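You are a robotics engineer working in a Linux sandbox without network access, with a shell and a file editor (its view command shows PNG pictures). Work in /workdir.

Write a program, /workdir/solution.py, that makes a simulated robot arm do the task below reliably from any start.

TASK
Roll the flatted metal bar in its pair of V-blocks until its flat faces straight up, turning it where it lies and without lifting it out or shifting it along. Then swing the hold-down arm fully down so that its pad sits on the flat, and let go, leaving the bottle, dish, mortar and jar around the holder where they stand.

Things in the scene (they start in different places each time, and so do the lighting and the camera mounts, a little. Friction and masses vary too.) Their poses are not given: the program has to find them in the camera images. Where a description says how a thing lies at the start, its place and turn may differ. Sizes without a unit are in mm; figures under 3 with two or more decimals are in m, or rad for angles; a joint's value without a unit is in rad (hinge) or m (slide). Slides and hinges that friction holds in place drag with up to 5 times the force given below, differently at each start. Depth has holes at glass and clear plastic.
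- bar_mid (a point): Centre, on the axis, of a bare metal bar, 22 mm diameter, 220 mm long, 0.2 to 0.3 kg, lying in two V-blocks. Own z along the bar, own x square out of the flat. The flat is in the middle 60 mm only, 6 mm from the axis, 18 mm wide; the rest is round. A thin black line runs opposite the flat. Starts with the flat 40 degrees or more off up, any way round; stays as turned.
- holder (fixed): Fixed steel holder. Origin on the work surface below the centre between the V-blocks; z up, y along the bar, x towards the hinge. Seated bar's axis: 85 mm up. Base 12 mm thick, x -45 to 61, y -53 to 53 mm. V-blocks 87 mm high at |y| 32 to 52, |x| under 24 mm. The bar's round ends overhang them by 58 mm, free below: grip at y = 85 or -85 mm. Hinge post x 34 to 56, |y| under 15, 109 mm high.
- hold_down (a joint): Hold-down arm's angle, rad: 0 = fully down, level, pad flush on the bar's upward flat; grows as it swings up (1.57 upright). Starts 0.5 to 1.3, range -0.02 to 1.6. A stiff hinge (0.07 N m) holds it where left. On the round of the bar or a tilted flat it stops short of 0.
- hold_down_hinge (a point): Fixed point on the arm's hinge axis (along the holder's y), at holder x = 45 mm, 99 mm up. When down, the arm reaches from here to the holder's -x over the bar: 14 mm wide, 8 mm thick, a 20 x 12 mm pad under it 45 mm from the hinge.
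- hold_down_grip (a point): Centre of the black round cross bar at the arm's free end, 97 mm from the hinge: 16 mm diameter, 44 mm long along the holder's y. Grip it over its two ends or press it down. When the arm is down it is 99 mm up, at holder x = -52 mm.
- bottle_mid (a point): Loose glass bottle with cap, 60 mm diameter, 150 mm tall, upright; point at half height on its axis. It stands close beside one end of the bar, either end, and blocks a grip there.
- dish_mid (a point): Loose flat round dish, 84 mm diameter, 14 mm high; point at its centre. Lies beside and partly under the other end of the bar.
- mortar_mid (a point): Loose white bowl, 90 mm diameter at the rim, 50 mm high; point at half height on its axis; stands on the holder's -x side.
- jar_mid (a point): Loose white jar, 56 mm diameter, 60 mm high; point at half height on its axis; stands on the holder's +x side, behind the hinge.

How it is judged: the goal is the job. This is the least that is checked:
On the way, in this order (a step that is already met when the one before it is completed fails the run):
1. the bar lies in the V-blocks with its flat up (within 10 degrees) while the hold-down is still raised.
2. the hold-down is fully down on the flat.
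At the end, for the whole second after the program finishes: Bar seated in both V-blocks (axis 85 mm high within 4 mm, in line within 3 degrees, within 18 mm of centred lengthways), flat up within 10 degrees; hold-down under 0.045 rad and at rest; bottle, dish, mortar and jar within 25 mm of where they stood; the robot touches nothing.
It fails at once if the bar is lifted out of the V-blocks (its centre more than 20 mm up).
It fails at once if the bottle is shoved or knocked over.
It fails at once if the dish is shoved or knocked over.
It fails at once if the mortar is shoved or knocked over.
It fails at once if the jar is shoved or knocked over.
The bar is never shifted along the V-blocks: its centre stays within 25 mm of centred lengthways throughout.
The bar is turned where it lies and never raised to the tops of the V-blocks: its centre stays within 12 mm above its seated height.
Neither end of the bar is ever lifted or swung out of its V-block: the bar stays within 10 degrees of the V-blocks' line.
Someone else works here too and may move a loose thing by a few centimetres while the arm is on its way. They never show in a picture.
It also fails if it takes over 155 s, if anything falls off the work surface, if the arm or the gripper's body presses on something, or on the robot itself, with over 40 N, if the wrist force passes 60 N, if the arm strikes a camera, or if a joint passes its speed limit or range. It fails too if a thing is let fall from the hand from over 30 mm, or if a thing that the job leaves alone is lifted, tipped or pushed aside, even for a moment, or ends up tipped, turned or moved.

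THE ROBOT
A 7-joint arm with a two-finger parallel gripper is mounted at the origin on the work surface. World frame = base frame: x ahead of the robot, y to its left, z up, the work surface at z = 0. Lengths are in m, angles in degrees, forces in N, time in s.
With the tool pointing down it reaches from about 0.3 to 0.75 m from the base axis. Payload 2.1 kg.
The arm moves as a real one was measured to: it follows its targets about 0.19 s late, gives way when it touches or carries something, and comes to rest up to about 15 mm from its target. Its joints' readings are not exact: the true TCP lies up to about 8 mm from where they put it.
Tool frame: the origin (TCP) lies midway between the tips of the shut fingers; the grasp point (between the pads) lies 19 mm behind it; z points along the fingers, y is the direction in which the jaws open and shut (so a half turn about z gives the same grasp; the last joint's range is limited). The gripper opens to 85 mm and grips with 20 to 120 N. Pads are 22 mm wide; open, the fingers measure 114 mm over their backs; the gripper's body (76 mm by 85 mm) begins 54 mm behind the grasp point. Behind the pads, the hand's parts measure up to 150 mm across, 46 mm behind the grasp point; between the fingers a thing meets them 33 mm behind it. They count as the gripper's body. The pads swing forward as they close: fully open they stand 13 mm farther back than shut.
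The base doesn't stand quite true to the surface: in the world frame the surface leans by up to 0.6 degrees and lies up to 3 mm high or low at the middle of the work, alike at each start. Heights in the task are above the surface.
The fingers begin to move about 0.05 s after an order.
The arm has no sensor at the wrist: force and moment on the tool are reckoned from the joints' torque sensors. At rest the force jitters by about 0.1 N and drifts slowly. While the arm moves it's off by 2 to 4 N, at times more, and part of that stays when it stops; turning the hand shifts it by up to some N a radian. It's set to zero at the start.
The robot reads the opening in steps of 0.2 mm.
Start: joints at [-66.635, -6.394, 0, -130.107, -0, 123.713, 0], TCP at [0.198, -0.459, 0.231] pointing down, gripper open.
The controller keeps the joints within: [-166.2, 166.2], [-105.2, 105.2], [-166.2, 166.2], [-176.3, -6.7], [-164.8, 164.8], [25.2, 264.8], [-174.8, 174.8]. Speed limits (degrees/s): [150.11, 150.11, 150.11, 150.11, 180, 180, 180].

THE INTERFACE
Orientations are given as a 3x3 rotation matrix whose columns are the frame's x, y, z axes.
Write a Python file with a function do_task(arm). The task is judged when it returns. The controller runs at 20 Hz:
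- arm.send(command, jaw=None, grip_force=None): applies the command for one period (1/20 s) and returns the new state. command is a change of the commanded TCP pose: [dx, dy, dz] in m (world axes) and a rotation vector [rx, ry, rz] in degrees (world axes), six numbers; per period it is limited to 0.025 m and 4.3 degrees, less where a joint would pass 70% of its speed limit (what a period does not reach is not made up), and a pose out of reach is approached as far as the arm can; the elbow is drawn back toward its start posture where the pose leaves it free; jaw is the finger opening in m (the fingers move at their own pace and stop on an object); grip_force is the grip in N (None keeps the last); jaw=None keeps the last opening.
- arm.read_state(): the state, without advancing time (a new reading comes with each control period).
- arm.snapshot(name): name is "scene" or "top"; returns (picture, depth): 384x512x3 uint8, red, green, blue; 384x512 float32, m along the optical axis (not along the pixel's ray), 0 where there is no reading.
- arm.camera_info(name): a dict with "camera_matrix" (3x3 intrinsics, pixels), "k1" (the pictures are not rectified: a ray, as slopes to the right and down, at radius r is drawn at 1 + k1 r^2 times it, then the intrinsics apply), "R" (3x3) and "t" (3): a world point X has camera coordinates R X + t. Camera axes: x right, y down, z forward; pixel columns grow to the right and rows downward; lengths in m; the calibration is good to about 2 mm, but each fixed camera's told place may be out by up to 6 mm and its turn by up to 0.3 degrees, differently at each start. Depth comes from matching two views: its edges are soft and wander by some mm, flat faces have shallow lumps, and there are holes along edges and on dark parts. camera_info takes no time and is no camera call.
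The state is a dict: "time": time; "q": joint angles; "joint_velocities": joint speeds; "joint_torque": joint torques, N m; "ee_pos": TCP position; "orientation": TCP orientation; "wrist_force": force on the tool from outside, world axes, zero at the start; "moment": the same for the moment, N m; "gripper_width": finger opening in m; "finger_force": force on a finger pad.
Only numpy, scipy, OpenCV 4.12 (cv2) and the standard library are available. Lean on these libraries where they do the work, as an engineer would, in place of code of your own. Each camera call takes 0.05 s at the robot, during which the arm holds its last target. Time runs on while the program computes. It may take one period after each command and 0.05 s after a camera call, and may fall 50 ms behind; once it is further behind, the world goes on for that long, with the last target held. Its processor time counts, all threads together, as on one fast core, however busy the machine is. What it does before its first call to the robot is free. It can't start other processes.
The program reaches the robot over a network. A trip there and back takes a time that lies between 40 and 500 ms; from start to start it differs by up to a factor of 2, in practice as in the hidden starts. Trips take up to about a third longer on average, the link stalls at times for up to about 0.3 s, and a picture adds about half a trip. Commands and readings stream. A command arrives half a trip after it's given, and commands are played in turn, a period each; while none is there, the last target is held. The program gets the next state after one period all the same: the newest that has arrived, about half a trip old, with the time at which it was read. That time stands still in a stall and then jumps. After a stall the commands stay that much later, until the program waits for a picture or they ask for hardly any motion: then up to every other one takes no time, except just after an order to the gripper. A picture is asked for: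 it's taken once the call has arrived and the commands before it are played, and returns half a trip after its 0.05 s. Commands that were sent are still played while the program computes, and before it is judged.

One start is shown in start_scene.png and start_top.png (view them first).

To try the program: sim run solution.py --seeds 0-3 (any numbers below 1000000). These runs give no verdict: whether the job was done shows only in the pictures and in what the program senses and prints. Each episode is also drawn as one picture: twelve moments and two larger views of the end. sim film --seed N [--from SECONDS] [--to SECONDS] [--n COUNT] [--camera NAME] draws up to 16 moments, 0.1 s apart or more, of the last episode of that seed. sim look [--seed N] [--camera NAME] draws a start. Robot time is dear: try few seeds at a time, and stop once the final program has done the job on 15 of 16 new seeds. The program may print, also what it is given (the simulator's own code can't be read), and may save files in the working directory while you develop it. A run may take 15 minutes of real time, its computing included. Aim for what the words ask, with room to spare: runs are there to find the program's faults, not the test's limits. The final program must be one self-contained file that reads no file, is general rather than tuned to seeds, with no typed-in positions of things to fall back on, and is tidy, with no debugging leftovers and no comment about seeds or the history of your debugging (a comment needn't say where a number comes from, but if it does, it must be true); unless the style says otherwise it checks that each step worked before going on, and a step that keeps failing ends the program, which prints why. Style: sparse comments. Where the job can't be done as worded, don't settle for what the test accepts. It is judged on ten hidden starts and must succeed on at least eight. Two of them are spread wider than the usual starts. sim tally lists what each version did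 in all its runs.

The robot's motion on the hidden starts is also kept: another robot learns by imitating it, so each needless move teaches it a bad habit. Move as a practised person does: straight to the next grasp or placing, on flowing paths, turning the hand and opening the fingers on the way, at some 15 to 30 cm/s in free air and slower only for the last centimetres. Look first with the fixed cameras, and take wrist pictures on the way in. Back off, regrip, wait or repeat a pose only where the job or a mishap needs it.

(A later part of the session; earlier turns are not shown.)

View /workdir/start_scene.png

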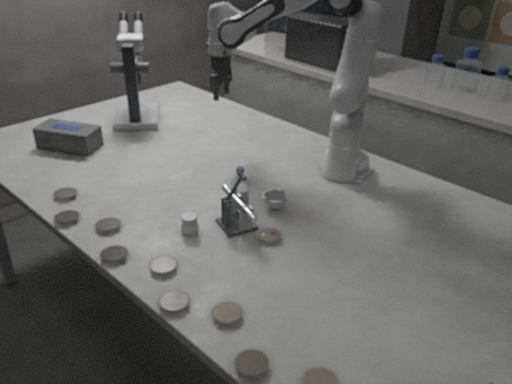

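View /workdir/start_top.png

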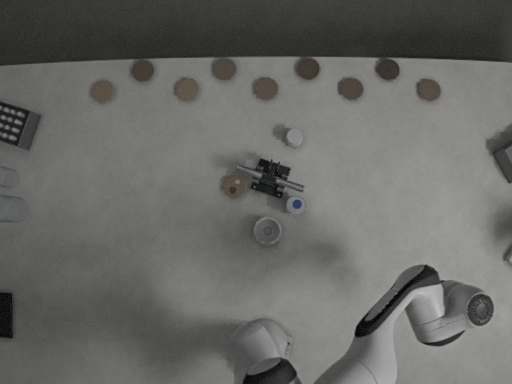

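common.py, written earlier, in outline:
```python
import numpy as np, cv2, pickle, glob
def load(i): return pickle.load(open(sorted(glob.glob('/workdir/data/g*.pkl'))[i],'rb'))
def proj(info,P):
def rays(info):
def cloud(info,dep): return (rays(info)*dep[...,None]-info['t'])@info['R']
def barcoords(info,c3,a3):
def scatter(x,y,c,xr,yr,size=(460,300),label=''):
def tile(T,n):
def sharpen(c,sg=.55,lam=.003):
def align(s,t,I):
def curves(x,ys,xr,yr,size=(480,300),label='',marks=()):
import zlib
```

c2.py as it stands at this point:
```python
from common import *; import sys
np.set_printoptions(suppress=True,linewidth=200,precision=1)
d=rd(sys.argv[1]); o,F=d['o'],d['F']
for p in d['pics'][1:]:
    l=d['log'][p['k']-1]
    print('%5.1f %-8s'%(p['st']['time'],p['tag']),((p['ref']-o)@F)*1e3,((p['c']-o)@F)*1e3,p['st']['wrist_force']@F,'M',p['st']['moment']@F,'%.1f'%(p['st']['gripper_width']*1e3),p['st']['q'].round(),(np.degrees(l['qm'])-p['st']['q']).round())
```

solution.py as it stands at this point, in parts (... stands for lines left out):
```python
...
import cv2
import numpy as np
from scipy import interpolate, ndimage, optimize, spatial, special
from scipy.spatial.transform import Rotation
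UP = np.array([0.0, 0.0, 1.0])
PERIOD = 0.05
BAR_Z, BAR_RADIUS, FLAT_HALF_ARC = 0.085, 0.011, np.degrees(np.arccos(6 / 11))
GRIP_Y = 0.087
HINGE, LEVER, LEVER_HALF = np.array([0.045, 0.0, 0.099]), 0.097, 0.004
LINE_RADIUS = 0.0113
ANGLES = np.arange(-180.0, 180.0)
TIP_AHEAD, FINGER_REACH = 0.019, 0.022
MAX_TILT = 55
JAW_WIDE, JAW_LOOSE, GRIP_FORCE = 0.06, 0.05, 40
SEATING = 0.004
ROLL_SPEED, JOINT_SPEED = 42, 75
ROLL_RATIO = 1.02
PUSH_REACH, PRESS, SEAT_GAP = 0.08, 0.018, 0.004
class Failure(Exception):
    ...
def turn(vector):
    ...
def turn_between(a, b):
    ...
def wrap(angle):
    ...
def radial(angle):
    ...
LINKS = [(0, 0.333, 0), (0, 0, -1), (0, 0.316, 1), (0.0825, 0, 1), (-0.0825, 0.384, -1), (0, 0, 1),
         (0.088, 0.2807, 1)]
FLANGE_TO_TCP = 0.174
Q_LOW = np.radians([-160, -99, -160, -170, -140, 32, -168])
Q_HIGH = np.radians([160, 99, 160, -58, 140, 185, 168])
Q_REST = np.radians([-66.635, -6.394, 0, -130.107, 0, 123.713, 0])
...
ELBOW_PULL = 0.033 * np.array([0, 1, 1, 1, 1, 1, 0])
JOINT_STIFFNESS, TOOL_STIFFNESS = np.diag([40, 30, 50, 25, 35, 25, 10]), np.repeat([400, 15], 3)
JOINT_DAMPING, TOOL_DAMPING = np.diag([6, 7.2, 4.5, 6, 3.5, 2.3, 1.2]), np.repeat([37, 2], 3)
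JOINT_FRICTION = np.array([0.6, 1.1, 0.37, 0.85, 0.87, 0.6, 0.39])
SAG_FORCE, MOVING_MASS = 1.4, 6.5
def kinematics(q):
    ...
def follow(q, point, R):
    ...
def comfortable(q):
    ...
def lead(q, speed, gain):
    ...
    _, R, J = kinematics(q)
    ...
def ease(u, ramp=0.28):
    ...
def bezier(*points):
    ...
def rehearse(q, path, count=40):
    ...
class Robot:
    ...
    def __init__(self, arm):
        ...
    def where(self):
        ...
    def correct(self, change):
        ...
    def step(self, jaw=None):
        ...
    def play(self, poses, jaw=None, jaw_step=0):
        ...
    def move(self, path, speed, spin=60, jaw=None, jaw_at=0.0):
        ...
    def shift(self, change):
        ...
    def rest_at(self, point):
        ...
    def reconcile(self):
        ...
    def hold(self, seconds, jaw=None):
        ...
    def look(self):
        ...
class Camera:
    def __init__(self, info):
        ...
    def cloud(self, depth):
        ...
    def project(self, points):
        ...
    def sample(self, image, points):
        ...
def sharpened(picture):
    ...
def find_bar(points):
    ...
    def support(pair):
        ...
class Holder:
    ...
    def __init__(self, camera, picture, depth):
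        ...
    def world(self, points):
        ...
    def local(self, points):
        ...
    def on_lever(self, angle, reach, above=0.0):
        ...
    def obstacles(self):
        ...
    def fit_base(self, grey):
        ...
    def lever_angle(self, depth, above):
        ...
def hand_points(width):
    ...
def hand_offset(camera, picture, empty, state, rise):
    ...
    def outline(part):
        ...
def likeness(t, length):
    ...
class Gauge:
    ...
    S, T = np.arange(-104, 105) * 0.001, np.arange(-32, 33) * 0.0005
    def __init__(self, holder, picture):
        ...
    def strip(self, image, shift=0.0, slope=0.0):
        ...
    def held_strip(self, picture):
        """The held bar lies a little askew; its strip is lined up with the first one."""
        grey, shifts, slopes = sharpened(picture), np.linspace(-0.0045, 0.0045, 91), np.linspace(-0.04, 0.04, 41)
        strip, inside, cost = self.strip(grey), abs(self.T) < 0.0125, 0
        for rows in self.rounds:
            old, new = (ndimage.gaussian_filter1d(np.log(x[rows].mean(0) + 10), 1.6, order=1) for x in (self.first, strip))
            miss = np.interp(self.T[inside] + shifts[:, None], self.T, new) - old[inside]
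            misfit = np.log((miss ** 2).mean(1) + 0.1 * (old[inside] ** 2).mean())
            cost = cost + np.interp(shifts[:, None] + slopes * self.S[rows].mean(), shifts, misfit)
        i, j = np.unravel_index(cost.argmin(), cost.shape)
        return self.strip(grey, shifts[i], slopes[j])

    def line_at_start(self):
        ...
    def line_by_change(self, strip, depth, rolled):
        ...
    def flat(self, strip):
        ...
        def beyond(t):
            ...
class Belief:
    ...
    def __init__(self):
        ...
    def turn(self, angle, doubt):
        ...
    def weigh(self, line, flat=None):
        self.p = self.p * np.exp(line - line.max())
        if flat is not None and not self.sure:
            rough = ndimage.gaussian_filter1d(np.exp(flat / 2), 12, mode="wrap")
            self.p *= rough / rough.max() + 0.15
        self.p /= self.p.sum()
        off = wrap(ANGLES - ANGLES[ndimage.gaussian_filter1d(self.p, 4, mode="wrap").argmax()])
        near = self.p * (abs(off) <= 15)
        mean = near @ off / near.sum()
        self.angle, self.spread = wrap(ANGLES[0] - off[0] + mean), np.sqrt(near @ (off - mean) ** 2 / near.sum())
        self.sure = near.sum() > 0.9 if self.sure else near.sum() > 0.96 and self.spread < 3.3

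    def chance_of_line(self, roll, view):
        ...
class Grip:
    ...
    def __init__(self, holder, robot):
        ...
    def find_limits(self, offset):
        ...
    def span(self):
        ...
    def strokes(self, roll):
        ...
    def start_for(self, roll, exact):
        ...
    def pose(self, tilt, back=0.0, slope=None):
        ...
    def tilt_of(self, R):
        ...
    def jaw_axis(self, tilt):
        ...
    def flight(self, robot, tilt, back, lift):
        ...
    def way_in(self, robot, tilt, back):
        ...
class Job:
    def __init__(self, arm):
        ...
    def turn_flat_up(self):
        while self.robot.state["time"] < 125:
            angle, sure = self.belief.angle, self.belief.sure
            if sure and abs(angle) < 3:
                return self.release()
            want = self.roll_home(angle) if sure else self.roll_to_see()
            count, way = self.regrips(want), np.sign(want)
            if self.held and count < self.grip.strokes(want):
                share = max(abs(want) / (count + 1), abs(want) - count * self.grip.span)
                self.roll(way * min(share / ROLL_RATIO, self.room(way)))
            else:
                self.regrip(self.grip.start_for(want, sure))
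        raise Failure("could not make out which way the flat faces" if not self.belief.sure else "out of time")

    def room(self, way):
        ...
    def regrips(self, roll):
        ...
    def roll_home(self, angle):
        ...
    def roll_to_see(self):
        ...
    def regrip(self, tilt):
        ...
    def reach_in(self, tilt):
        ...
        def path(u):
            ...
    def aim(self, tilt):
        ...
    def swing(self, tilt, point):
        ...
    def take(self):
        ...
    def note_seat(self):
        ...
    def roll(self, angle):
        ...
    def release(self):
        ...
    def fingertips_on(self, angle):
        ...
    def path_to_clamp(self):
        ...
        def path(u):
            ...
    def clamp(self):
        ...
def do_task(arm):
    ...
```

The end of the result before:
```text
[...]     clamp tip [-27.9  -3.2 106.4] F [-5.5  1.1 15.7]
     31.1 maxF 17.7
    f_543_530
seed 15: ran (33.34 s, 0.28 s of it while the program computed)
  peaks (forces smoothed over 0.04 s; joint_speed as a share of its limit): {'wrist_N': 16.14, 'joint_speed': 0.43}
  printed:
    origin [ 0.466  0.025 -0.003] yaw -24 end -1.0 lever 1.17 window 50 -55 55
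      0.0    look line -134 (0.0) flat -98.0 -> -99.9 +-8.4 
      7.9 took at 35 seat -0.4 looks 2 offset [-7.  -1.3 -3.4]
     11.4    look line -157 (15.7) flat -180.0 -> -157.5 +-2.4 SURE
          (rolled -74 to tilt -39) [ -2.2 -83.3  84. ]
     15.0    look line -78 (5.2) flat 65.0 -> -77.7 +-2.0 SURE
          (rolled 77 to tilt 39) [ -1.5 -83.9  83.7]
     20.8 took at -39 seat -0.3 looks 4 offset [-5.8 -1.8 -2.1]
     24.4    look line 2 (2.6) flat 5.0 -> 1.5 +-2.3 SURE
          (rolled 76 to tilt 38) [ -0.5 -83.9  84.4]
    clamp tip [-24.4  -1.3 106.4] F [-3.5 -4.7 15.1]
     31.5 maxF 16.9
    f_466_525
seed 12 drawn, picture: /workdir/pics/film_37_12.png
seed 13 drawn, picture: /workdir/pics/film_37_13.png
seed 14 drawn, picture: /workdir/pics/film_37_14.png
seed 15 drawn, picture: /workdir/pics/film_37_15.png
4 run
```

```bash
cd /workdir && python - <<'E'
s=open('solution.py').read()
def rep(a,b):
    global s
    assert s.count(a)==1,(s.count(a),a); s=s.replace(a,b)
rep("""            want = self.roll_home(angle) if sure else self.roll_to_see()
""","""            # The first stroke tests a line glimpsed at the start, whichever way it goes.
            home = sure or (not self.rolled and self.belief.weight > 0.4 and abs(wrap(angle - self.gauge.view)) > 135)
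            want = self.roll_home(angle) if home else self.roll_to_see()
""")
rep("self.grip.start_for(want, sure)","self.grip.start_for(want, home)")
rep("""        mean = near @ off / near.sum()
        self.angle, self.spread = wrap(ANGLES[0] - off[0] + mean), np.sqrt(near @ (off - mean) ** 2 / near.sum())
        self.sure = near.sum() > 0.9 if self.sure else near.sum() > 0.96 and self.spread < 3.3
""","""        self.weight = near.sum()
        mean = near @ off / self.weight
        self.angle, self.spread = wrap(peak + mean), np.sqrt(near @ (off - mean) ** 2 / self.weight)
        self.sure = self.weight > 0.9 if self.sure else self.weight > 0.96 and self.spread < 3.2
""")
rep("""        off = wrap(ANGLES - ANGLES[ndimage.gaussian_filter1d(self.p, 4, mode="wrap").argmax()])
""","""        peak = ANGLES[ndimage.gaussian_filter1d(self.p, 4, mode="wrap").argmax()]
        off = wrap(ANGLES - peak)
""")
open('solution.py','w').write(s)
E
cat > clos.py <<'E'
_roll=Job.roll
def roll(s,a): s.last=a; _roll(s,a)
Job.roll=roll
def clamp(s):
    g=s.grip; a0,r0=s.belief.angle,s.rolled; way=np.sign(s.last); goal=way*180+s.gauge.view-a0; n=g.strokes(goal); s.gauge.history=[]; s.held=True; s.seats=[np.r_[0,0,1,0]]
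    for k in range(n):
        s.regrip(g.start_for(goal/n,True)); s.roll(goal/n/1.02)
    line=EXTRA['bel'][-1][1]; pred=wrap(a0+s.rolled-r0); err=wrap(ANGLES-pred); p=np.exp(line-line.max())*(abs(err)<25)
    print('CLOSURE way %+d end est %.1f  measured-predicted %.1f (score %.0f)'%(way,a0,p@err/p.sum(),line.max())); s.release()
Job.clamp=clamp
E
cat solution.py hx.py clos.py full.py > exp.py; sim run exp.py --seeds 16-21
```

```text
seed 16: ran (62.36 s, 0.62 s of it while the program computed)
  peaks (forces smoothed over 0.04 s; joint_speed as a share of its limit): {'wrist_N': 4.75, 'joint_speed': 0.38}
  printed:
    origin [ 0.596  0.048 -0.005] yaw -8 end 1.0 lever 0.96 window 50 -55 20
      0.0    look line -131 (1.8) flat -180.0 -> -132.1 +-7.1 
      9.6 took at 5 seat 1.9 looks 2 offset [-3.6 -4.7 -4.6]
     12.1    look line -155 (1.7) flat -119.0 -> -154.8 +-3.8 
          (rolled -44 to tilt -40) [ 3.2 87.1 83.1]
     15.8 took at -20 seat 2.0 looks 4 offset [-5.  -4.5 -4.8]
     17.5    look line 178 (15.7) flat -29.0 -> 179.0 +-2.1 SURE
          (rolled -20 to tilt -41) [ 1.3 86.1 84.5]
     20.4    look line -119 (1.4) flat -139.0 -> -120.2 +-2.0 SURE
          (rolled 58 to tilt 18) [ 1.6 84.4 84.7]
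     25.6 took at -47 seat 0.9 looks 6 offset [-6.4 -4.3 -4.6]
     28.6    look line -6 (0.3) flat -68.0 -> -59.5 +-2.6 SURE
          (rolled 59 to tilt 12) [ 1.6 83.5 85.9]
     33.6 took at -47 seat 0.7 looks 8 offset [-7.4 -4.1 -4.7]
     36.5    look line 0 (0.2) flat -31.0 -> 0.8 +-2.9 SURE
          (rolled 58 to tilt 12) [ 0.9 83.7 85.5]
     41.8 took at -44 seat 0.5 looks 10 offset [-8.  -4.1 -4.9]
     44.7    look line -180 (0.0) flat 61.0 -> 59.0 +-3.7 SURE
          (rolled 56 to tilt 12) [ 0.5 83.8 85.2]
     49.6 took at -44 seat 0.4 looks 12 offset [-8.4 -4.  -5.1]
     52.4    look line 113 (0.7) flat -112.0 -> 116.0 +-3.6 SURE
          (rolled 56 to tilt 12) [ 0.3 83.9 85.1]
     57.3 took at -44 seat 0.2 looks 14 offset [-8.6 -4.  -5.3]
     60.1    look line 170 (15.8) flat -180.0 -> 170.9 +-2.0 SURE
          (rolled 56 to tilt 12) [ 0.2 83.9 84.9]
    CLOSURE way +1 end est 0.8  measured-predicted -5.6 (score 16)
     60.4 maxF 7.9
    f_596_548
seed 17: ran (47.83 s, 0.49 s of it while the program computed)
  peaks (forces smoothed over 0.04 s; joint_speed as a share of its limit): {'wrist_N': 4.97, 'joint_speed': 0.42}
  printed:
    origin [ 0.593 -0.144 -0.001] yaw -7 end -1.0 lever 1.19 window 50 -55 24
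      0.0    look line -149 (3.8) flat -76.0 -> -148.9 +-3.1 
      7.3 took at -35 seat -1.8 looks 2 offset [-13.3   4.9  -0.9]
      9.8    look line -97 (3.4) flat -106.0 -> -98.0 +-2.8 SURE
          (rolled 49 to tilt 15) [ -2.8 -89.5  81.6]
     14.2 took at -35 seat -0.3 looks 4 offset [-11.8   4.7  -0.5]
     16.8    look line -43 (1.5) flat -54.0 -> -46.0 +-2.9 SURE
          (rolled 48 to tilt 14) [ -1.4 -88.9  83.9]
     21.2 took at -35 seat -0.0 looks 6 offset [-11.1   4.6  -1. ]
     23.5    look line 1 (2.1) flat 5.0 -> 1.3 +-2.9 SURE
          (rolled 45 to tilt 11) [ -0.5 -88.6  84.3]
     28.3 took at -40 seat 0.0 looks 8 offset [-10.9   4.6  -1.3]
     31.0    look line -180 (0.0) flat 57.0 -> 59.4 +-3.7 SURE
          (rolled 56 to tilt 17) [ -0.3 -88.9  84.6]
     35.6 took at -40 seat -0.0 looks 10 offset [-10.8   4.6  -1.4]
     38.3    look line 112 (2.1) flat -87.0 -> 115.4 +-3.4 SURE
          (rolled 56 to tilt 17) [ -0.2 -88.9  84.7]
     43.0 took at -40 seat -0.0 looks 12 offset [-10.8   4.6  -1.4]
     45.7    look line 164 (12.0) flat 132.0 -> 166.5 +-2.0 SURE
          (rolled 56 to tilt 17) [ -0.1 -89.   84.7]
    CLOSURE way +1 end est 1.3  measured-predicted -11.0 (score 12)
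     46.0 maxF 7.3
    f_593_356
seed 18: ran (82.19 s, 0.58 s of it while the program computed)
  peaks (forces smoothed over 0.04 s; joint_speed as a share of its limit): {'wrist_N': 7.12, 'joint_speed': 0.44}
  printed:
    origin [ 0.517  0.151 -0.007] yaw -22 end -1.0 lever 0.97 window 50 -40 55
      0.0    look line -133 (0.0) flat 75.0 -> 76.0 +-8.2 
      9.4 took at -37 seat -1.4 looks 2 offset [-2.7 -0.8 -7. ]
     13.4    look line -30 (0.4) flat -48.0 -> -29.7 +-7.5 
          (rolled 83 to tilt 47) [ -3.8 -90.8  80.3]
     17.4    look line -127 (0.6) flat -130.0 -> -123.2 +-5.7 
          (rolled -86 to tilt -40) [  1.4 -91.   80.8]
     24.3 took at 28 seat -0.3 looks 5 offset [-2.2 -1.  -5.3]
     27.6    look line 173 (96.8) flat -142.0 -> 172.4 +-1.7 SURE
          (rolled -64 to tilt -36) [ -1.1 -86.8  85.5]
     35.0 took at 49 seat -0.6 looks 8 offset [-1.8 -1.1 -5. ]
     39.0    look line 83 (5.0) flat 81.0 -> 84.4 +-2.0 SURE
          (rolled -85 to tilt -36) [ -1.  -86.6  86.3]
     46.3 took at 47 seat -0.1 looks 11 offset [-1.6 -1.3 -5.5]
     50.3    look line -3 (3.1) flat 14.0 -> -1.5 +-2.3 SURE
          (rolled -83 to tilt -36) [ -0.8 -86.8  85.8]
     57.6 took at 35 seat 0.2 looks 14 offset [-1.4 -1.3 -5.5]
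     60.7    look line -180 (0.0) flat -68.0 -> -62.5 +-3.2 SURE
          (rolled -59 to tilt -25) [  0.3 -87.7  85.4]
     67.2 took at 35 seat 0.1 looks 17 offset [-1.7 -1.2 -5.7]
     70.3    look line -126 (2.2) flat -180.0 -> -124.2 +-3.3 SURE
          (rolled -59 to tilt -25) [ -0.2 -87.4  85.7]
     76.8 took at 35 seat 0.1 looks 20 offset [-1.8 -1.2 -5.8]
     79.9    look line 177 (43.6) flat -180.0 -> 177.1 +-1.8 SURE
          (rolled -59 to tilt -25) [ -0.3 -87.5  85.8]
    CLOSURE way -1 end est -1.5  measured-predicted 2.3 (score 44)
     80.2 maxF 8.8
    f_517_651
seed 19: ran (60.82 s, 0.57 s of it while the program computed)
  peaks (forces smoothed over 0.04 s; joint_speed as a share of its limit): {'wrist_N': 8.94, 'joint_speed': 0.42}
  printed:
    origin [ 0.466  0.194 -0.005] yaw -22 end -1.0 lever 1.02 window 50 -28 55
      0.0    look line 161 (6.2) flat -72.0 -> 161.4 +-1.5 
      8.5 took at 35 seat 0.7 looks 2 offset [ 0.1  1.3 -4.8]
     11.3    look line 107 (20.6) flat 104.0 -> 107.4 +-2.0 SURE
          (rolled -53 to tilt -18) [ -0.2 -84.7  83.5]
     17.6 took at 35 seat -0.3 looks 5 offset [ 0.2  1.3 -3.5]
     20.5    look line 109 (3.6) flat 63.0 -> 53.4 +-2.1 SURE
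          (rolled -53 to tilt -18) [ -1.  -82.4  87.1]
     26.8 took at 35 seat -0.0 looks 8 offset [ 0.5  1.2 -3.5]
     29.6    look line 54 (0.5) flat 12.0 -> -1.2 +-2.6 SURE
          (rolled -52 to tilt -18) [ -0.7 -82.6  86.9]
     36.2 took at 35 seat 0.0 looks 11 offset [ 0.5  1.2 -3.5]
     39.2    look line -180 (0.0) flat -78.0 -> -61.6 +-3.5 SURE
          (rolled -58 to tilt -24) [ -1.  -82.6  86.6]
     45.8 took at 35 seat 0.0 looks 14 offset [ 0.6  1.1 -3.3]
     48.9    look line -125 (1.8) flat -80.0 -> -122.6 +-3.5 SURE
          (rolled -58 to tilt -24) [ -0.7 -82.8  86.5]
     55.4 took at 35 seat 0.0 looks 17 offset [ 0.7  1.1 -3.2]
     58.6    look line 169 (15.9) flat 106.0 -> 170.6 +-1.9 SURE
          (rolled -58 to tilt -24) [ -0.7 -82.8  86.5]
    CLOSURE way -1 end est -1.2  measured-predicted -9.1 (score 16)
     58.8 maxF 9.0
    f_466_694
seed 20: ran (51.33 s, 0.38 s of it while the program computed)
  peaks (forces smoothed over 0.04 s; joint_speed as a share of its limit): {'wrist_N': 8.3, 'joint_speed': 0.41}
  printed:
    origin [ 0.469  0.012 -0.002] yaw 1 end 1.0 lever 0.58 window 50 -55 55
      0.0    look line -134 (0.0) flat 103.0 -> 96.9 +-8.7 
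      9.1 took at -35 seat 1.6 looks 2 offset [-4.  -6.1 -1.6]
     12.5    look line -166 (44.3) flat -180.0 -> -165.4 +-1.4 SURE
          (rolled 74 to tilt 39) [ 1.5 86.2 84.6]
     16.8    look line 98 (15.2) flat 100.0 -> 97.1 +-1.3 SURE
          (rolled -95 to tilt -57) [ 2.  87.5 83.7]
     23.3 took at 49 seat 0.5 looks 4 offset [-5.3 -6.1 -1.2]
     27.4    look line 2 (6.1) flat 54.0 -> 0.9 +-1.9 SURE
          (rolled -95 to tilt -47) [ 1.6 87.  85.5]
     33.8 took at 46 seat 0.6 looks 6 offset [-6.3 -6.1 -1.9]
     37.8    look line -180 (0.0) flat -102.0 -> -91.4 +-2.9 SURE
          (rolled -90 to tilt -44) [ 0.6 86.8 86.1]
     45.2 took at 46 seat -0.8 looks 9 offset [-7.1 -6.1 -2.3]
     49.2    look line 170 (27.3) flat 63.0 -> 171.9 +-1.8 SURE
          (rolled -90 to tilt -44) [-3.  86.7 85.2]
    CLOSURE way -1 end est 0.9  measured-predicted -6.3 (score 27)
     49.5 maxF 13.6
    f_469_512
seed 21: ran (72.41 s, 0.61 s of it while the program computed)
  peaks (forces smoothed over 0.04 s; joint_speed as a share of its limit): {'wrist_N': 4.67, 'joint_speed': 0.39}
  printed:
    origin [ 0.556 -0.036  0.004] yaw -21 end 1.0 lever 0.65 window 50 -55 28
      0.0    look line -138 (0.7) flat 75.0 -> 76.2 +-8.3 
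      8.4 took at -50 seat 1.8 looks 2 offset [4.7 8.  4.5]
     11.8    look line -57 (0.5) flat -62.0 -> -55.9 +-4.6 
          (rolled 78 to tilt 28) [ 3.9 84.  86.5]
     14.9    look line -130 (0.4) flat 75.0 -> -128.7 +-4.0 
          (rolled -71 to tilt -43) [ 1.3 86.6 85.9]
     20.9 took at 25 seat 0.9 looks 5 offset [2.7 8.8 4.5]
     23.9    look line 163 (26.8) flat -78.0 -> 162.6 +-2.0 SURE
          (rolled -69 to tilt -44) [ 1.3 86.5 83.9]
     25.1    look line 148 (27.2) flat -180.0 -> 148.3 +-1.7 SURE
          (rolled -13 to tilt -58) [ 1.5 85.8 83.8]
     31.6 took at 25 seat 0.4 looks 8 offset [2.2 9.  5. ]
     34.8    look line -71 (1.2) flat 87.0 -> 74.6 +-2.7 SURE
          (rolled -73 to tilt -48) [ 1.  86.7 84.1]
     40.9 took at 25 seat 0.3 looks 11 offset [2.  9.  5.2]
     44.1    look line -90 (2.9) flat 37.0 -> -2.8 +-3.3 SURE
          (rolled -73 to tilt -48) [ 1.3 86.7 84.4]
     50.5 took at 25 seat 0.2 looks 14 offset [1.7 9.1 5.1]
     53.3    look line -180 (0.0) flat -75.0 -> -64.8 +-3.9 SURE
          (rolled -60 to tilt -36) [ 1.  86.6 84.7]
     59.0 took at 25 seat 0.0 looks 17 offset [1.4 9.3 4.6]
     61.8    look line -140 (1.2) flat 68.0 -> -131.0 +-4.6 SURE
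          (rolled -60 to tilt -36) [ 0.4 86.6 84.7]
     67.5 took at 25 seat 0.0 looks 20 offset [1.3 9.3 4.5]
     70.2    look line 168 (17.1) flat 73.0 -> 168.1 +-2.1 SURE
          (rolled -60 to tilt -36) [ 0.3 86.8 84.6]
    CLOSURE way -1 end est -2.8  measured-predicted -2.5 (score 17)
     70.5 maxF 8.3
    f_556_464
seed 16 drawn, picture: /workdir/pics/film_43_16.png
seed 17 drawn, picture: /workdir/pics/film_43_17.png
seed 18 drawn, picture: /workdir/pics/film_43_18.png
seed 19 drawn, picture: /workdir/pics/film_43_19.png
seed 20 drawn, picture: /workdir/pics/film_43_20.png
seed 21 drawn, picture: /workdir/pics/film_43_21.png
6 run
```

```bash
cd /workdir && cat > rs.py <<'E'
import sys,glob; from common import rd; from solution import *
def roll_of(R,F,end):
    y=F.T@R[:,1]*end; return np.degrees(np.arctan2(-y[2],y[0]))
class G2(Gauge):
    def strip(s,im,shift=0.,slope=0.):
        if shift or slope or im is not None and im.max()>5: s.last=shift,slope
        return super().strip(im,shift,slope)
for f in sys.argv[1:]:
    d=rd(f); cam=Camera(d['top_info']); P=[p for p in d['pics'] if p['cam']=='top']; h=Holder(cam,P[0]['im'],P[0]['dep']); G=G2(h,P[0]['im']); tot=0; ph=False; print(f,'end',h.end)
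    for p in P[1:int(40)]:
        held=.015<p['st']['gripper_width']<.025; r=roll_of(p['st']['orientation'],h.frame,h.end)
        if held and ph and p['tag'] not in('held','take'): tot+=1.02*(r-prev)
        prev=r; ph=held; st=G.held_strip(p['im']); sh,sl=G.last
        rows=np.any(G.rounds[:3],0); pr=np.log(st[rows].mean(0)+10); dd=ndimage.gaussian_filter1d(pr,2.5,order=2); k=abs(G.T)<.0065; tt=np.linspace(-.0065,.0065,261); v=interpolate.CubicSpline(G.T,dd)(tt)
        a=wrap(np.degrees(np.arcsin(tt[v.argmax()]/.0113))+G.view+180-tot)
        print('  %-8s %s tilt %4.0f near %5.1f far %5.1f'%(p['tag'],'H' if held else '-',r,(sh+sl*.042*h.end)*1e3,(sh-sl*.042*h.end)*1e3),(h.local(p['c'])*1e3-[0,87*h.end,85]).round(1),'theta0 %.1f (%.3f)'%(a,v.max()) if v.max()>.012 else '')
E
python rs.py data/e6_589_516.z data/f_593_356.z data/f_466_694.z data/f_469_512.z
```

```text
data/e6_589_516.z end 1.0
  reach_in - tilt  -55 near  -0.1 far   0.1 [-19.7  23.2  16. ] 
  take     - tilt  -55 near  -0.1 far   0.1 [ 2.8  1.5 -1.3] 
  take     H tilt  -55 near   0.1 far   0.1 [ 2.6  0.6 -1.3] theta0 -152.9 (0.012)
  main     H tilt   30 near   0.2 far  -0.6 [ 1.  -1.3 -1. ] theta0 53.6 (0.024)
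  main     - tilt   30 near  -0.3 far   0.3 [ 0.6  1.7 -2.7] theta0 54.5 (0.027)
  take     - tilt  -55 near  -0.3 far   0.3 [-0.2 -0.1 -0.4] theta0 54.5 (0.028)
  take     H tilt  -55 near  -0.3 far  -0.3 [ 0.4  0.2 -0.3] theta0 55.1 (0.015)
  main     H tilt   -5 near   0.6 far  -1.2 [ 1.7 -1.5  1.1] theta0 68.2 (0.017)
  main     - tilt   -5 near  -0.3 far  -0.7 [0.7 0.6 0.1] theta0 68.2 (0.017)
  take     - tilt   50 near  -0.6 far  -0.8 [ 2.4  1.6 -3.1] theta0 65.2 (0.021)
  take     - tilt   50 near  -0.3 far  -0.7 [-2.5  1.6  4.1] theta0 68.2 (0.018)
  take     - tilt   50 near  -0.3 far  -0.7 [-0.6  1.5  1.4] theta0 68.2 (0.017)
  take     H tilt   50 near  -0.6 far  -2.2 [-0.8  1.4  1.8] theta0 65.8 (0.015)
  main     H tilt   -1 near  -0.6 far  -1.6 [-0.5  0.2  1.9] theta0 52.7 (0.016)
  main     - tilt   -0 near  -0.4 far   0.2 [-0.6 -0.3 -1.3] theta0 53.3 (0.016)
  take     - tilt   -0 near  -0.4 far   0.2 [-1.5 -0.3  0.1] theta0 53.3 (0.015)
  take     - tilt   -1 near  -0.3 far   0.3 [1.8 0.8 1.1] theta0 53.0 (0.015)
  take     - tilt   -0 near  -0.4 far   0.2 [ 0.1  1.1 -0.7] theta0 53.3 (0.016)
  take     H tilt   -0 near  -0.1 far  -0.7 [-0.2  1.3 -1.4] theta0 51.5 (0.016)
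  main     H tilt   51 near  -0.5 far  -2.1 [-1.9 -0.9 -1.4] theta0 65.4 (0.014)
  main     - tilt   50 near  -0.1 far  -0.7 [ 1.9  1.2 -4.8] theta0 66.3 (0.015)
  take     - tilt   -5 near  -0.3 far  -0.7 [-2.1  0.8  0.9] theta0 66.3 (0.016)
  take     - tilt   -6 near  -0.2 far  -0.6 [2.4 0.5 2.2] theta0 66.0 (0.015)
  take     - tilt   -5 near  -0.2 far  -0.6 [-0.4  0.7 -0.7] theta0 66.3 (0.016)
  take     H tilt   -5 near  -0.2 far  -1.4 [-0.4  1.  -1.5] theta0 67.0 (0.015)
  main     H tilt  -55 near  -0.3 far  -0.7 [-0.8 -0.6 -2. ] theta0 50.9 (0.023)
  main     - tilt  -55 near  -0.2 far   0.6 [-1.7 -0.5 -2.7] theta0 48.8 (0.024)
  take     - tilt  -55 near  -0.2 far   0.4 [-0.3 -0.1  0.5] theta0 50.6 (0.025)
  take     H tilt  -56 near  -0.2 far  -0.2 [0.4 0.1 0.5] theta0 50.6 (0.016)
  main     H tilt   -5 near   0.6 far  -1.2 [ 1.3 -1.7  1.8] theta0 64.8 (0.014)
  main     - tilt   -5 near  -0.4 far  -0.6 [ 0.7  0.6 -0.3] theta0 63.3 (0.014)
  take     - tilt   50 near  -0.8 far  -0.8 [ 2.4  1.5 -3.1] theta0 61.2 (0.019)
  take     - tilt   50 near  -0.7 far  -0.7 [-2.5  1.7  3.9] theta0 60.1 (0.019)
  take     - tilt   50 near  -0.3 far  -0.7 [-0.7  1.6  1.6] theta0 63.3 (0.015)
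  take     H tilt   50 near  -0.4 far  -2.0 [-0.9  1.4  2. ] theta0 61.2 (0.014)
  main     H tilt   -1 near  -0.2 far  -1.4 [-0.7  0.2  2.1] theta0 49.0 (0.020)
  main     - tilt   -0 near  -0.3 far   0.3 [-0.8 -0.3 -1.4] theta0 49.0 (0.017)
  take     - tilt   -0 near  -0.3 far   0.3 [-1.6 -0.2  0.2] theta0 48.7 (0.016)
  take     - tilt   -1 near  -0.6 far   0.2 [1.7 0.8 1.1] theta0 49.3 (0.016)
data/f_593_356.z end -1.0
  reach_in - tilt  -35 near   0.0 far   0.0 [-12.  -26.7  20.7] theta0 -153.1 (0.014)
  take     - tilt  -35 near   0.0 far   0.0 [ 0.4 -3.3 -2.6] theta0 -153.1 (0.015)
  take     H tilt  -35 near  -0.1 far   0.5 [ 0.1 -3.3 -3.2] theta0 -153.1 (0.014)
  roll     H tilt   15 near   2.3 far   2.1 [-2.8 -2.5 -3.4] 
  take     - tilt  -36 near   0.2 far   0.8 [ 0.1 -2.9  0.3] 
  take     H tilt  -36 near   0.6 far   1.8 [-0.2 -3.  -0.3] 
  roll     H tilt   14 near   0.1 far  -0.5 [-1.4 -1.9 -1.1] 
  take     - tilt  -36 near   0.3 far   0.5 [ 0.1 -2.8  0.3] 
  take     H tilt  -36 near   0.2 far   1.2 [-0.1 -2.9  0. ] 
  roll     H tilt   11 near  -0.2 far  -0.4 [-0.5 -1.6 -0.7] 
  take     - tilt  -40 near  -0.1 far   0.3 [-0.  -2.6  0.8] 
  take     H tilt  -40 near  -0.1 far   0.9 [-0.3 -2.7  0.3] 
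  roll     H tilt   17 near  -0.0 far  -0.4 [-0.3 -1.9 -0.4] 
  take     - tilt  -40 near  -0.3 far   0.3 [ 0.  -2.6  0.8] 
  take     H tilt  -40 near  -0.1 far   0.9 [-0.3 -2.7  0.3] 
  roll     H tilt   17 near   0.3 far  -0.1 [-0.2 -1.9 -0.3] 
  take     - tilt  -40 near   0.3 far   0.5 [ 0.  -2.6  0.8] 
  take     H tilt  -40 near   0.3 far   1.1 [-0.3 -2.7  0.3] 
  roll     H tilt   17 near   1.2 far   0.4 [-0.1 -2.  -0.3] 
data/f_466_694.z end -1.0
  reach_in - tilt   35 near   0.2 far   0.2 [ 17.4 -21.   19.9] theta0 162.3 (0.015)
  take     - tilt   35 near   0.2 far   0.2 [ 0.5 -0.6 -1.8] theta0 162.9 (0.015)
  take     H tilt   35 near   0.1 far   0.1 [-0.4  0.1 -1.8] theta0 162.3 (0.015)
  roll     H tilt  -18 near   0.3 far   0.9 [-0.2  2.3 -1.5] 
  take     - tilt   36 near   0.4 far   0.6 [ 1.9  1.5 -2. ] 
  take     - tilt   35 near   0.4 far   0.6 [0.4 1.  1.8] 
  take     H tilt   35 near   0.7 far   0.7 [0.8 1.6 1.7] 
  roll     H tilt  -18 near   0.1 far   0.1 [-1.   4.6  2.1] 
  take     - tilt   36 near   0.1 far  -1.1 [ 2.2  1.4 -2.1] 
  take     - tilt   35 near   0.1 far  -0.9 [0.5 0.8 1.6] 
  take     H tilt   35 near   0.1 far  -0.7 [0.9 1.4 1.4] 
  roll     H tilt  -18 near   0.0 far   0.6 [-0.7  4.4  1.9] 
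  take     - tilt   36 near   0.5 far  -0.1 [ 2.3  1.4 -2.1] 
  take     - tilt   35 near   0.2 far   0.2 [0.5 0.7 1.3] 
  take     H tilt   35 near   0.2 far   0.2 [0.9 1.2 1.2] 
  roll     H tilt  -24 near   0.1 far   0.9 [-1.   4.4  1.6] 
  take     - tilt   36 near   0.4 far  -0.2 [ 2.1  1.3 -2. ] 
  take     - tilt   35 near   0.3 far  -0.1 [0.5 0.6 1.2] 
  take     H tilt   35 near   0.8 far   0.2 [0.8 1.1 1.1] 
  roll     H tilt  -24 near   0.1 far   0.9 [-0.7  4.2  1.5] 
  take     - tilt   36 near   0.2 far   0.2 [ 2.1  1.3 -2. ] 
  take     - tilt   35 near   0.2 far   0.2 [0.5 0.6 1.2] 
  take     H tilt   35 near  -0.1 far   0.3 [0.8 1.1 1.2] 
  roll     H tilt  -24 near   0.8 far   2.4 [-0.7  4.2  1.5] theta0 152.9 (0.015)
data/f_469_512.z end 1.0
  reach_in - tilt  -35 near  -0.2 far  -0.0 [-13.2  24.7  22.7] theta0 142.0 (0.014)
  take     - tilt  -35 near   0.0 far   0.0 [ 1.5  2.4 -0.3] theta0 142.0 (0.015)
  take     H tilt  -36 near  -0.2 far  -0.2 [ 2.4  1.3 -0.7] theta0 142.0 (0.016)
  roll     H tilt   39 near  -1.3 far  -2.3 [ 1.5 -0.8 -0.4] theta0 123.0 (0.033)
  roll     H tilt  -57 near  -0.3 far  -1.1 [ 2.   0.5 -1.3] 
  take     - tilt   49 near  -0.7 far  -0.1 [ 0.8 -0.1 -0.7] 
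  take     H tilt   49 near  -1.3 far  -2.9 [ 0.4  0.4 -0.3] 
  roll     H tilt  -47 near  -1.2 far  -3.2 [ 1.6 -0.   0.5] 
  take     - tilt   46 near   0.2 far   0.2 [ 1.2 -0.5 -1. ] 
  take     H tilt   46 near  -0.7 far  -2.9 [ 0.4  0.2 -0.4] 
  roll     H tilt  -44 near   1.2 far  -2.2 [ 0.6 -0.2  1.1] 
  take     - tilt   46 near  -1.1 far  -0.1 [ 1.3 -0.7 -1.1] theta0 -6.0 (0.013)
  take     - tilt   46 near  -0.4 far   0.2 [-0.1 -1.   0.9] theta0 -6.0 (0.013)
  take     H tilt   46 near   0.3 far  -0.9 [ 0.  -0.7  1.1] 
  roll     H tilt  -44 near   0.3 far  -2.7 [-3.  -0.3  0.2] theta0 114.1 (0.028)
```

```bash
cd /workdir && cat > rg2.py <<'E'
import sys,glob,pickle,os; from common import rd; from solution import *
if not os.path.exists('free.pkl'):
    O=[]
    for f in sorted(glob.glob('data/f_*.z')+glob.glob('old/f_*.z')+glob.glob('data/e[467]*.z')):
        d=rd(f); cam=Camera(d['top_info']); P=[p for p in d['pics'] if p['cam']=='top']; h=Holder(cam,P[0]['im'],P[0]['dep']); G=Gauge(h,P[0]['im']); n=0; last=False
        for p in P[1:30]:
            free=p['st']['gripper_width']>.04
            if free and not last and p['tag']!='reach_in' and p['tag']!='clamp': O.append((f,h.end,G.first,G.strip(sharpened(p['im']))))
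            last=free
    pickle.dump(O,open('free.pkl','wb'))
O=pickle.load(open('free.pkl','rb')); S,T=Gauge.S,Gauge.T; print(len(O))
def reg(end,A,B,sg=1.6,loss='l2',c=.01,segs=((-0.103,-0.08),(-0.08,-0.056),(-0.051,-0.033),(0.033,0.051)),lim=.0125,lo=0,k=.1,off=10):
    shifts,slopes=np.linspace(-.0045,.0045,91),np.linspace(-.04,.04,41); inside=(abs(T)<lim)&(abs(T)>=lo); cost=0
    for a,b in segs:
        rows=(S*end>a)&(S*end<b); old,new=(ndimage.gaussian_filter1d(np.log(x[rows].mean(0)+off),sg,order=1) for x in(A,B))
        nw=np.interp(T[inside]+shifts[:,None],T,new); miss=nw-old[inside]
        if loss=='l2': m=np.log((miss**2).mean(1)+k*(old[inside]**2).mean())
        elif loss=='c': m=np.log(miss**2+c*c).mean(1)
        elif loss=='n': m=np.log(1+k-nw@old[inside]/np.linalg.norm(nw,axis=1)/np.linalg.norm(old[inside]))
        cost=cost+np.interp(shifts[:,None]+slopes*S[rows].mean(),shifts,m)
    i,j=np.unravel_index(cost.argmin(),cost.shape); return (shifts[i]-slopes[j]*.045*end)*1e3
def t(**k):
    e=np.array([reg(*o[1:],**k) for o in O]); print(k,'rms %.2f p90 %.2f max %.2f'%(np.sqrt((e**2).mean()),np.percentile(abs(e),90),abs(e).max()))
t(); t(loss='n'); t(loss='n',k=.02); t(k=.02)
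for c in(.005,.015,.03): t(loss='c',c=c)
t(loss='c',c=.01,lim=.0145); t(loss='c',c=.01,lo=.006,lim=.0145); t(lo=.006,lim=.0145);t(lo=.008,lim=.0145); t(loss='c',sg=1); t(loss='c',sg=2.5); t(sg=2.5); t(loss='c',off=40,c=.007); t(loss='n',lo=.006,lim=.0145)
B=((-0.051,-0.033),(0.033,0.051)); t(segs=B); t(segs=B,loss='c'); t(segs=B,loss='c',lo=.006,lim=.0145)
E
python rg2.py
```

```text
83
{} rms 0.41 p90 0.69 max 1.13
{'loss': 'n'} rms 0.41 p90 0.69 max 1.41
{'loss': 'n', 'k': 0.02} rms 0.41 p90 0.69 max 1.41
{'k': 0.02} rms 0.40 p90 0.69 max 1.13
{'loss': 'c', 'c': 0.005} rms 0.32 p90 0.50 max 1.08
{'loss': 'c', 'c': 0.015} rms 0.32 p90 0.56 max 1.08
{'loss': 'c', 'c': 0.03} rms 0.33 p90 0.56 max 0.93
{'loss': 'c', 'c': 0.01, 'lim': 0.0145} rms 0.25 p90 0.40 max 0.96
{'loss': 'c', 'c': 0.01, 'lo': 0.006, 'lim': 0.0145} rms 0.33 p90 0.50 max 1.34
{'lo': 0.006, 'lim': 0.0145} rms 0.34 p90 0.48 max 1.34
{'lo': 0.008, 'lim': 0.0145} rms 0.34 p90 0.56 max 1.22
{'loss': 'c', 'sg': 1} rms 0.32 p90 0.50 max 1.17
{'loss': 'c', 'sg': 2.5} rms 0.34 p90 0.60 max 1.18
{'sg': 2.5} rms 0.37 p90 0.60 max 1.12
{'loss': 'c', 'off': 40, 'c': 0.007} rms 0.33 p90 0.51 max 1.08
{'loss': 'n', 'lo': 0.006, 'lim': 0.0145} rms 0.37 p90 0.59 max 1.34
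{'segs': ((-0.051, -0.033), (0.033, 0.051))} rms 0.56 p90 0.84 max 1.44
{'segs': ((-0.051, -0.033), (0.033, 0.051)), 'loss': 'c'} rms 0.53 p90 0.86 max 1.79
{'segs': ((-0.051, -0.033), (0.033, 0.051)), 'loss': 'c', 'lo': 0.006, 'lim': 0.0145} rms 0.48 p90 0.77 max 1.70
```

```bash
cd /workdir && python - <<'E'
s=open('solution.py').read()
def rep(a,b):
    global s
    assert s.count(a)==1,(s.count(a),a); s=s.replace(a,b)
rep("misfit = np.log((miss ** 2).mean(1) + 0.1 * (old[inside] ** 2).mean())","misfit = np.log(miss ** 2 + 0.01 ** 2).mean(1)")
rep("abs(self.T) < 0.0125, 0","abs(self.T) < 0.0132, 0")
open('solution.py','w').write(s)
E
cat > rp2.py <<'E'
# per-picture line reading against line-free pictures of the same run
import sys,glob; from common import rd; from solution import *
def roll_of(R,F,end):
    y=F.T@R[:,1]*end; return np.degrees(np.arctan2(-y[2],y[0]))
for f in sys.argv[1:]:
    d=rd(f); cam=Camera(d['top_info']); P=d['pics']; h=Holder(cam,P[0]['im'],P[0]['dep']); G=Gauge(h,P[0]['im']); L=[]; tot=0; g=0
    for i,p in enumerate(P):
        if p['tag']=='clamp': continue
        held=.015<p['st']['gripper_width']<.025; r=roll_of(p['st']['orientation'],h.frame,h.end)
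        if held and p['tag']=='roll': tot+=1.02*(r-prev)
        if held and p['tag']=='take': g+=1
        prev=r; L.append((tot,g,held,r,G.held_strip(p['im']) if held else G.strip(sharpened(p['im'])),p['dep'].astype(np.float32),p['tag']))
    k,_,_,_,a=d['bel'][-1]; th0=a-L[min(k,len(L)-1)][0]; off=lambda t:wrap(th0+t+180-G.view); H=[]
    for l in L:
        if abs(off(l[0]))>95: G.history=[]; G.line_by_change(l[4],l[5],l[0]); H+=G.history
    o=[]; last=None
    for l in L:
        if abs(off(l[0]))<56 and (l[:3]!=last):
            last=l[:3]; G.history=[(l[0]+180,s) for _,s in H]; sc=G.line_by_change(l[4],l[5],l[0]); e=wrap(ANGLES-th0-l[0]); p=np.exp(sc-sc.max())*(abs(e)<25)
            o.append('g%d%s t%d off%d: %+.1f(%.0f)'%(l[1],'H' if l[2] else 'f',l[3],off(l[0]),p@e/p.sum(),sc.max()))
    uv=cam.project(h.world([[0,-.1,.085],[0,.1,.085]])); print(f[5:],'slant %.1f'%np.degrees(np.arctan((uv[1,1]-uv[0,1])/(uv[1,0]-uv[0,0]))),' | '.join(o))
E
python rp2.py data/f_*.z old/f_445* old/f_547* old/f_584* old/f_577*
```

```text
f_440_645.z slant 16.9 g0f t179 off11: -4.7(20) | g1H t9 off11: +2.5(14) | g1H t40 off42: +0.6(8) | g1f t-35 off42: -0.4(8) | g2H t-35 off42: -0.4(8)
f_466_525.z slant 24.4 g1H t-39 off26: -2.5(39)
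f_466_694.z slant 22.9 g0f t0 off-25: +6.1(12) | g1H t35 off-25: +6.3(24) | g5H t-24 off50: +1.2(4) | g5f t35 off50: +3.5(5) | g6H t35 off50: +1.9(3) | g6H t-24 off-9: +2.3(19)
f_469_512.z slant -0.7 g1H t38 off14: +5.9(65) | g4H t-44 off-5: -0.8(42)
f_481_498.z slant 24.6 g1H t39 off-42: -0.9(10)
f_485_653.z slant 12.4 g1H t-54 off2: +0.3(18)
f_517_651.z slant 23.0 g2H t-36 off-5: +2.8(112) | g2f t49 off-5: +1.9(91) | g3H t49 off-5: -0.2(68) | g7H t-24 off0: +1.8(56)
f_543_530.z slant -17.2 g1H t32 off-38: +5.2(19)
f_556_464.z slant 19.9 g0f t-179 off48: +2.1(5) | g1H t-50 off48: -0.2(3) | g1H t-43 off55: +2.9(1) | g1f t25 off55: +0.4(3) | g2H t25 off55: +2.4(1) | g2H t-44 off-14: +5.1(30) | g2H t-58 off-29: +4.6(22) | g2f t25 off-29: +4.2(23) | g3H t25 off-29: +3.0(23) | g7H t-35 off-5: +1.4(24)
f_576_694.z slant -24.1 g0f t0 off19: -0.0(19) | g1H t-26 off19: -0.9(17)
f_593_356.z slant 7.8 g0f t0 off32: +8.1(11) | g1H t-34 off32: +8.1(11) | g6H t16 off-5: -0.8(15)
f_596_548.z slant 6.5 g1H t-40 off24: +7.9(1) | g1f t-19 off24: +3.5(23) | g2H t-19 off24: +9.3(2) | g2H t-40 off2: +4.7(21) | g7H t12 off-1: +1.5(21)
_445_527.z slant 15.7 g1H t28 off-52: +0.1(7) | g1f t-20 off-52: +3.2(8) | g2H t-20 off-52: +3.6(15) | g2H t40 off9: +3.8(37)
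_547_531.z slant -2.7 g0f t0 off30: +8.4(1) | g1H t47 off30: +15.4(2) | g1H t17 off0: -1.4(3)
_584_436.z slant 22.4 g0f t0 off2: -0.2(22) | g1H t43 off2: +0.3(34)
_577_533.z slant 22.0 g1H t32 off-5: -1.3(37)
```

```bash
cd /workdir && mkdir -p old2 && mv data/f_*.z old2/ && cat > clos2.py <<'E'
def go(s,goal):
    n=s.grip.strokes(goal)
    for k in range(n):
        if s.robot.state['time']>138: return
        s.regrip(s.grip.start_for(goal/n,True)); s.roll(goal/n/1.02)
def tfu(s):
    while not(s.belief.sure and s.held):
        want=s.roll_to_see(); count,way=s.regrips(want),np.sign(want)
        if s.held and count<s.grip.strokes(want): s.roll(way*min(abs(want),s.room(way)))
        else: s.regrip(s.grip.start_for(want,False))
    sw=min(s.grip.span,84); want=wrap(180+s.gauge.view-sw/2-s.belief.angle)
    if abs(want)<s.room(np.sign(want)): s.roll(want/1.02)
    else: go(s,want)
    s.regrip(s.grip.start_for(sw,True))
    for k in range(6): s.roll(sw/6/1.02)
    go(s,360-sw/2); go(s,-360); s.release()
Job.turn_flat_up=tfu; Job.clamp=lambda s:None
E
cat solution.py hx.py clos2.py full.py > exp.py; sim run exp.py --seeds 22-25 | grep -E "seed|origin|Stop|RECON|f_|Error"; python rp2.py data/f_*.z
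```

```text
seed 22: ran (98.64 s, 0.72 s of it while the program computed)
    origin [ 0.442 -0.031  0.004] yaw 8 end -1.0 lever 0.98 window 50 -55 55
    f_442_469
seed 23: ran (9.89 s, 0.25 s of it while the program computed)
    origin [0.602 0.118 0.002] yaw -20 end 1.0 lever 1.10 window 84 -55 24
    Stopped: the fingers are not in sight
    f_602_618
seed 24: ran (103.11 s, 0.7 s of it while the program computed)
    origin [ 0.481  0.076 -0.007] yaw 1 end 1.0 lever 0.90 window 50 -55 55
    f_481_576
seed 25: ran (114.35 s, 0.81 s of it while the program computed)
    origin [ 0.553 -0.066 -0.01 ] yaw -7 end -1.0 lever 0.84 window 50 -55 44
    f_553_434
seed 22 drawn, picture: /workdir/pics/film_47_22.png
seed 23 drawn, picture: /workdir/pics/film_47_23.png
seed 24 drawn, picture: /workdir/pics/film_47_24.png
seed 25 drawn, picture: /workdir/pics/film_47_25.png
f_442_469.z slant -8.5 g1H t50 off-18: +0.4(26) | g1H t25 off-44: +2.6(17) | g1f t-42 off-44: +0.3(8) | g2H t-42 off-44: +2.9(12) | g2H t-27 off-29: -2.5(19) | g2H t-13 off-15: -1.1(29) | g2H t0 off-1: -1.9(22) | g2H t14 off13: +0.1(22) | g2H t27 off27: +0.8(12) | g2H t41 off41: +0.7(17) | g2f t-40 off41: +1.0(8) | g3H t-39 off41: +6.2(6) | g6H t38 off2: +3.4(20) | g6f t45 off2: +4.5(25) | g7H t45 off2: +5.1(18) | g10H t-43 off-1: -1.2(24)
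f_481_576.z slant 1.0 g0f t179 off-31: +10.5(24) | g1H t20 off-31: +11.8(42) | g1H t-3 off-55: +17.1(9) | g1f t-42 off-55: +14.6(11) | g2H t-42 off-55: +15.3(11) | g2H t-27 off-40: +15.2(2) | g2H t-13 off-26: +6.4(13) | g2H t0 off-12: +5.4(20) | g2H t14 off2: +15.0(15) | g2H t27 off16: +14.8(15) | g2H t41 off30: +8.8(7) | g2f t-39 off30: +13.2(19) | g3H t-39 off30: +12.7(4) | g6H t38 off-8: -4.8(9) | g6f t45 off-8: +1.3(26) | g7H t45 off-8: -0.9(1) | g10H t-43 off-10: -1.0(9)
f_553_434.z slant 5.4 g1H t-39 off45: -1.8(3) | g1f t-19 off45: -3.4(8) | g2H t-19 off45: +1.7(3) | g2H t-41 off23: -1.6(26) | g2f t35 off23: -2.4(16) | g3H t34 off23: -1.0(12) | g3H t-27 off-40: -3.2(3) | g3f t-43 off-40: -6.4(2) | g4H t-43 off-40: -6.9(2) | g4H t-28 off-24: -4.7(12) | g4H t-14 off-10: -5.7(13) | g4H t0 off3: -8.1(6) | g4H t12 off17: -5.0(7) | g4H t26 off31: -1.2(6) | g4H t40 off45: -2.7(7) | g4f t-39 off45: -4.5(4) | g5H t-39 off45: +1.3(2) | g8H t38 off7: -3.0(8) | g8f t41 off7: +0.2(12) | g9H t41 off7: -0.2(9) | g12H t-47 off5: +0.0(19)
f_602_618.z slant 21.2 g0f t179 off-32: -0.4(0)
```

```bash
cd /workdir && python c2.py data/f_602_618.z && cat > v8.py <<'E'
import sys; from common import *; from solution import *
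d=rd(sys.argv[1]); cam=Camera(d['top_info']); T=[]
for p in d['pics'][:2]:
    c=cam.project(d['o']+[0,0,.085]).astype(int); im=p['im'][...,::-1].copy()
    im=cv2.resize(im[max(c[1]-80,0):c[1]+100,c[0]-110:c[0]+90],None,fx=4,fy=4,interpolation=cv2.INTER_CUBIC); T.append(im)
print(cam.origin, np.degrees(np.arcsin(p['st']['orientation'][:,2]@d['F'])))
cv2.imwrite('z.png',np.hstack(T))
E
python v8.py data/f_602_618.z
```

View /workdir/z.png

```text
  6.5 reach_in [  0.6  90.9 119.8] [  0.5  91.  117.8] [-10.5  -0.9   1.7] M [0.2 0.  0.4] 60.0 [ 10.  34.  11. -93. -12. 121. -44.] [ 1. -1. -1. -0.  1.  0. -0.]
  7.5 reach_in [  0.6  90.9 119.8] [  0.4  90.8 117.4] [-10.1  -1.7   1.4] M [ 0.2 -0.   0.5] 60.0 [ 11.  34.  10. -93. -11. 121. -44.] [ 1. -1. -1. -0.  1.  0. -0.]
  8.3 reach_in [  0.6  90.9 119.8] [  0.5  90.6 117.2] [-10.1  -1.7   1.4] M [ 0.2 -0.   0.5] 60.0 [ 11.  34.   9. -93. -11. 121. -44.] [ 1. -1. -2. -0.  1.  0. -1.]
[0.39375241 0.01751943 1.54571723] [ -1.37580773  -6.03105059 -83.81287817]
```

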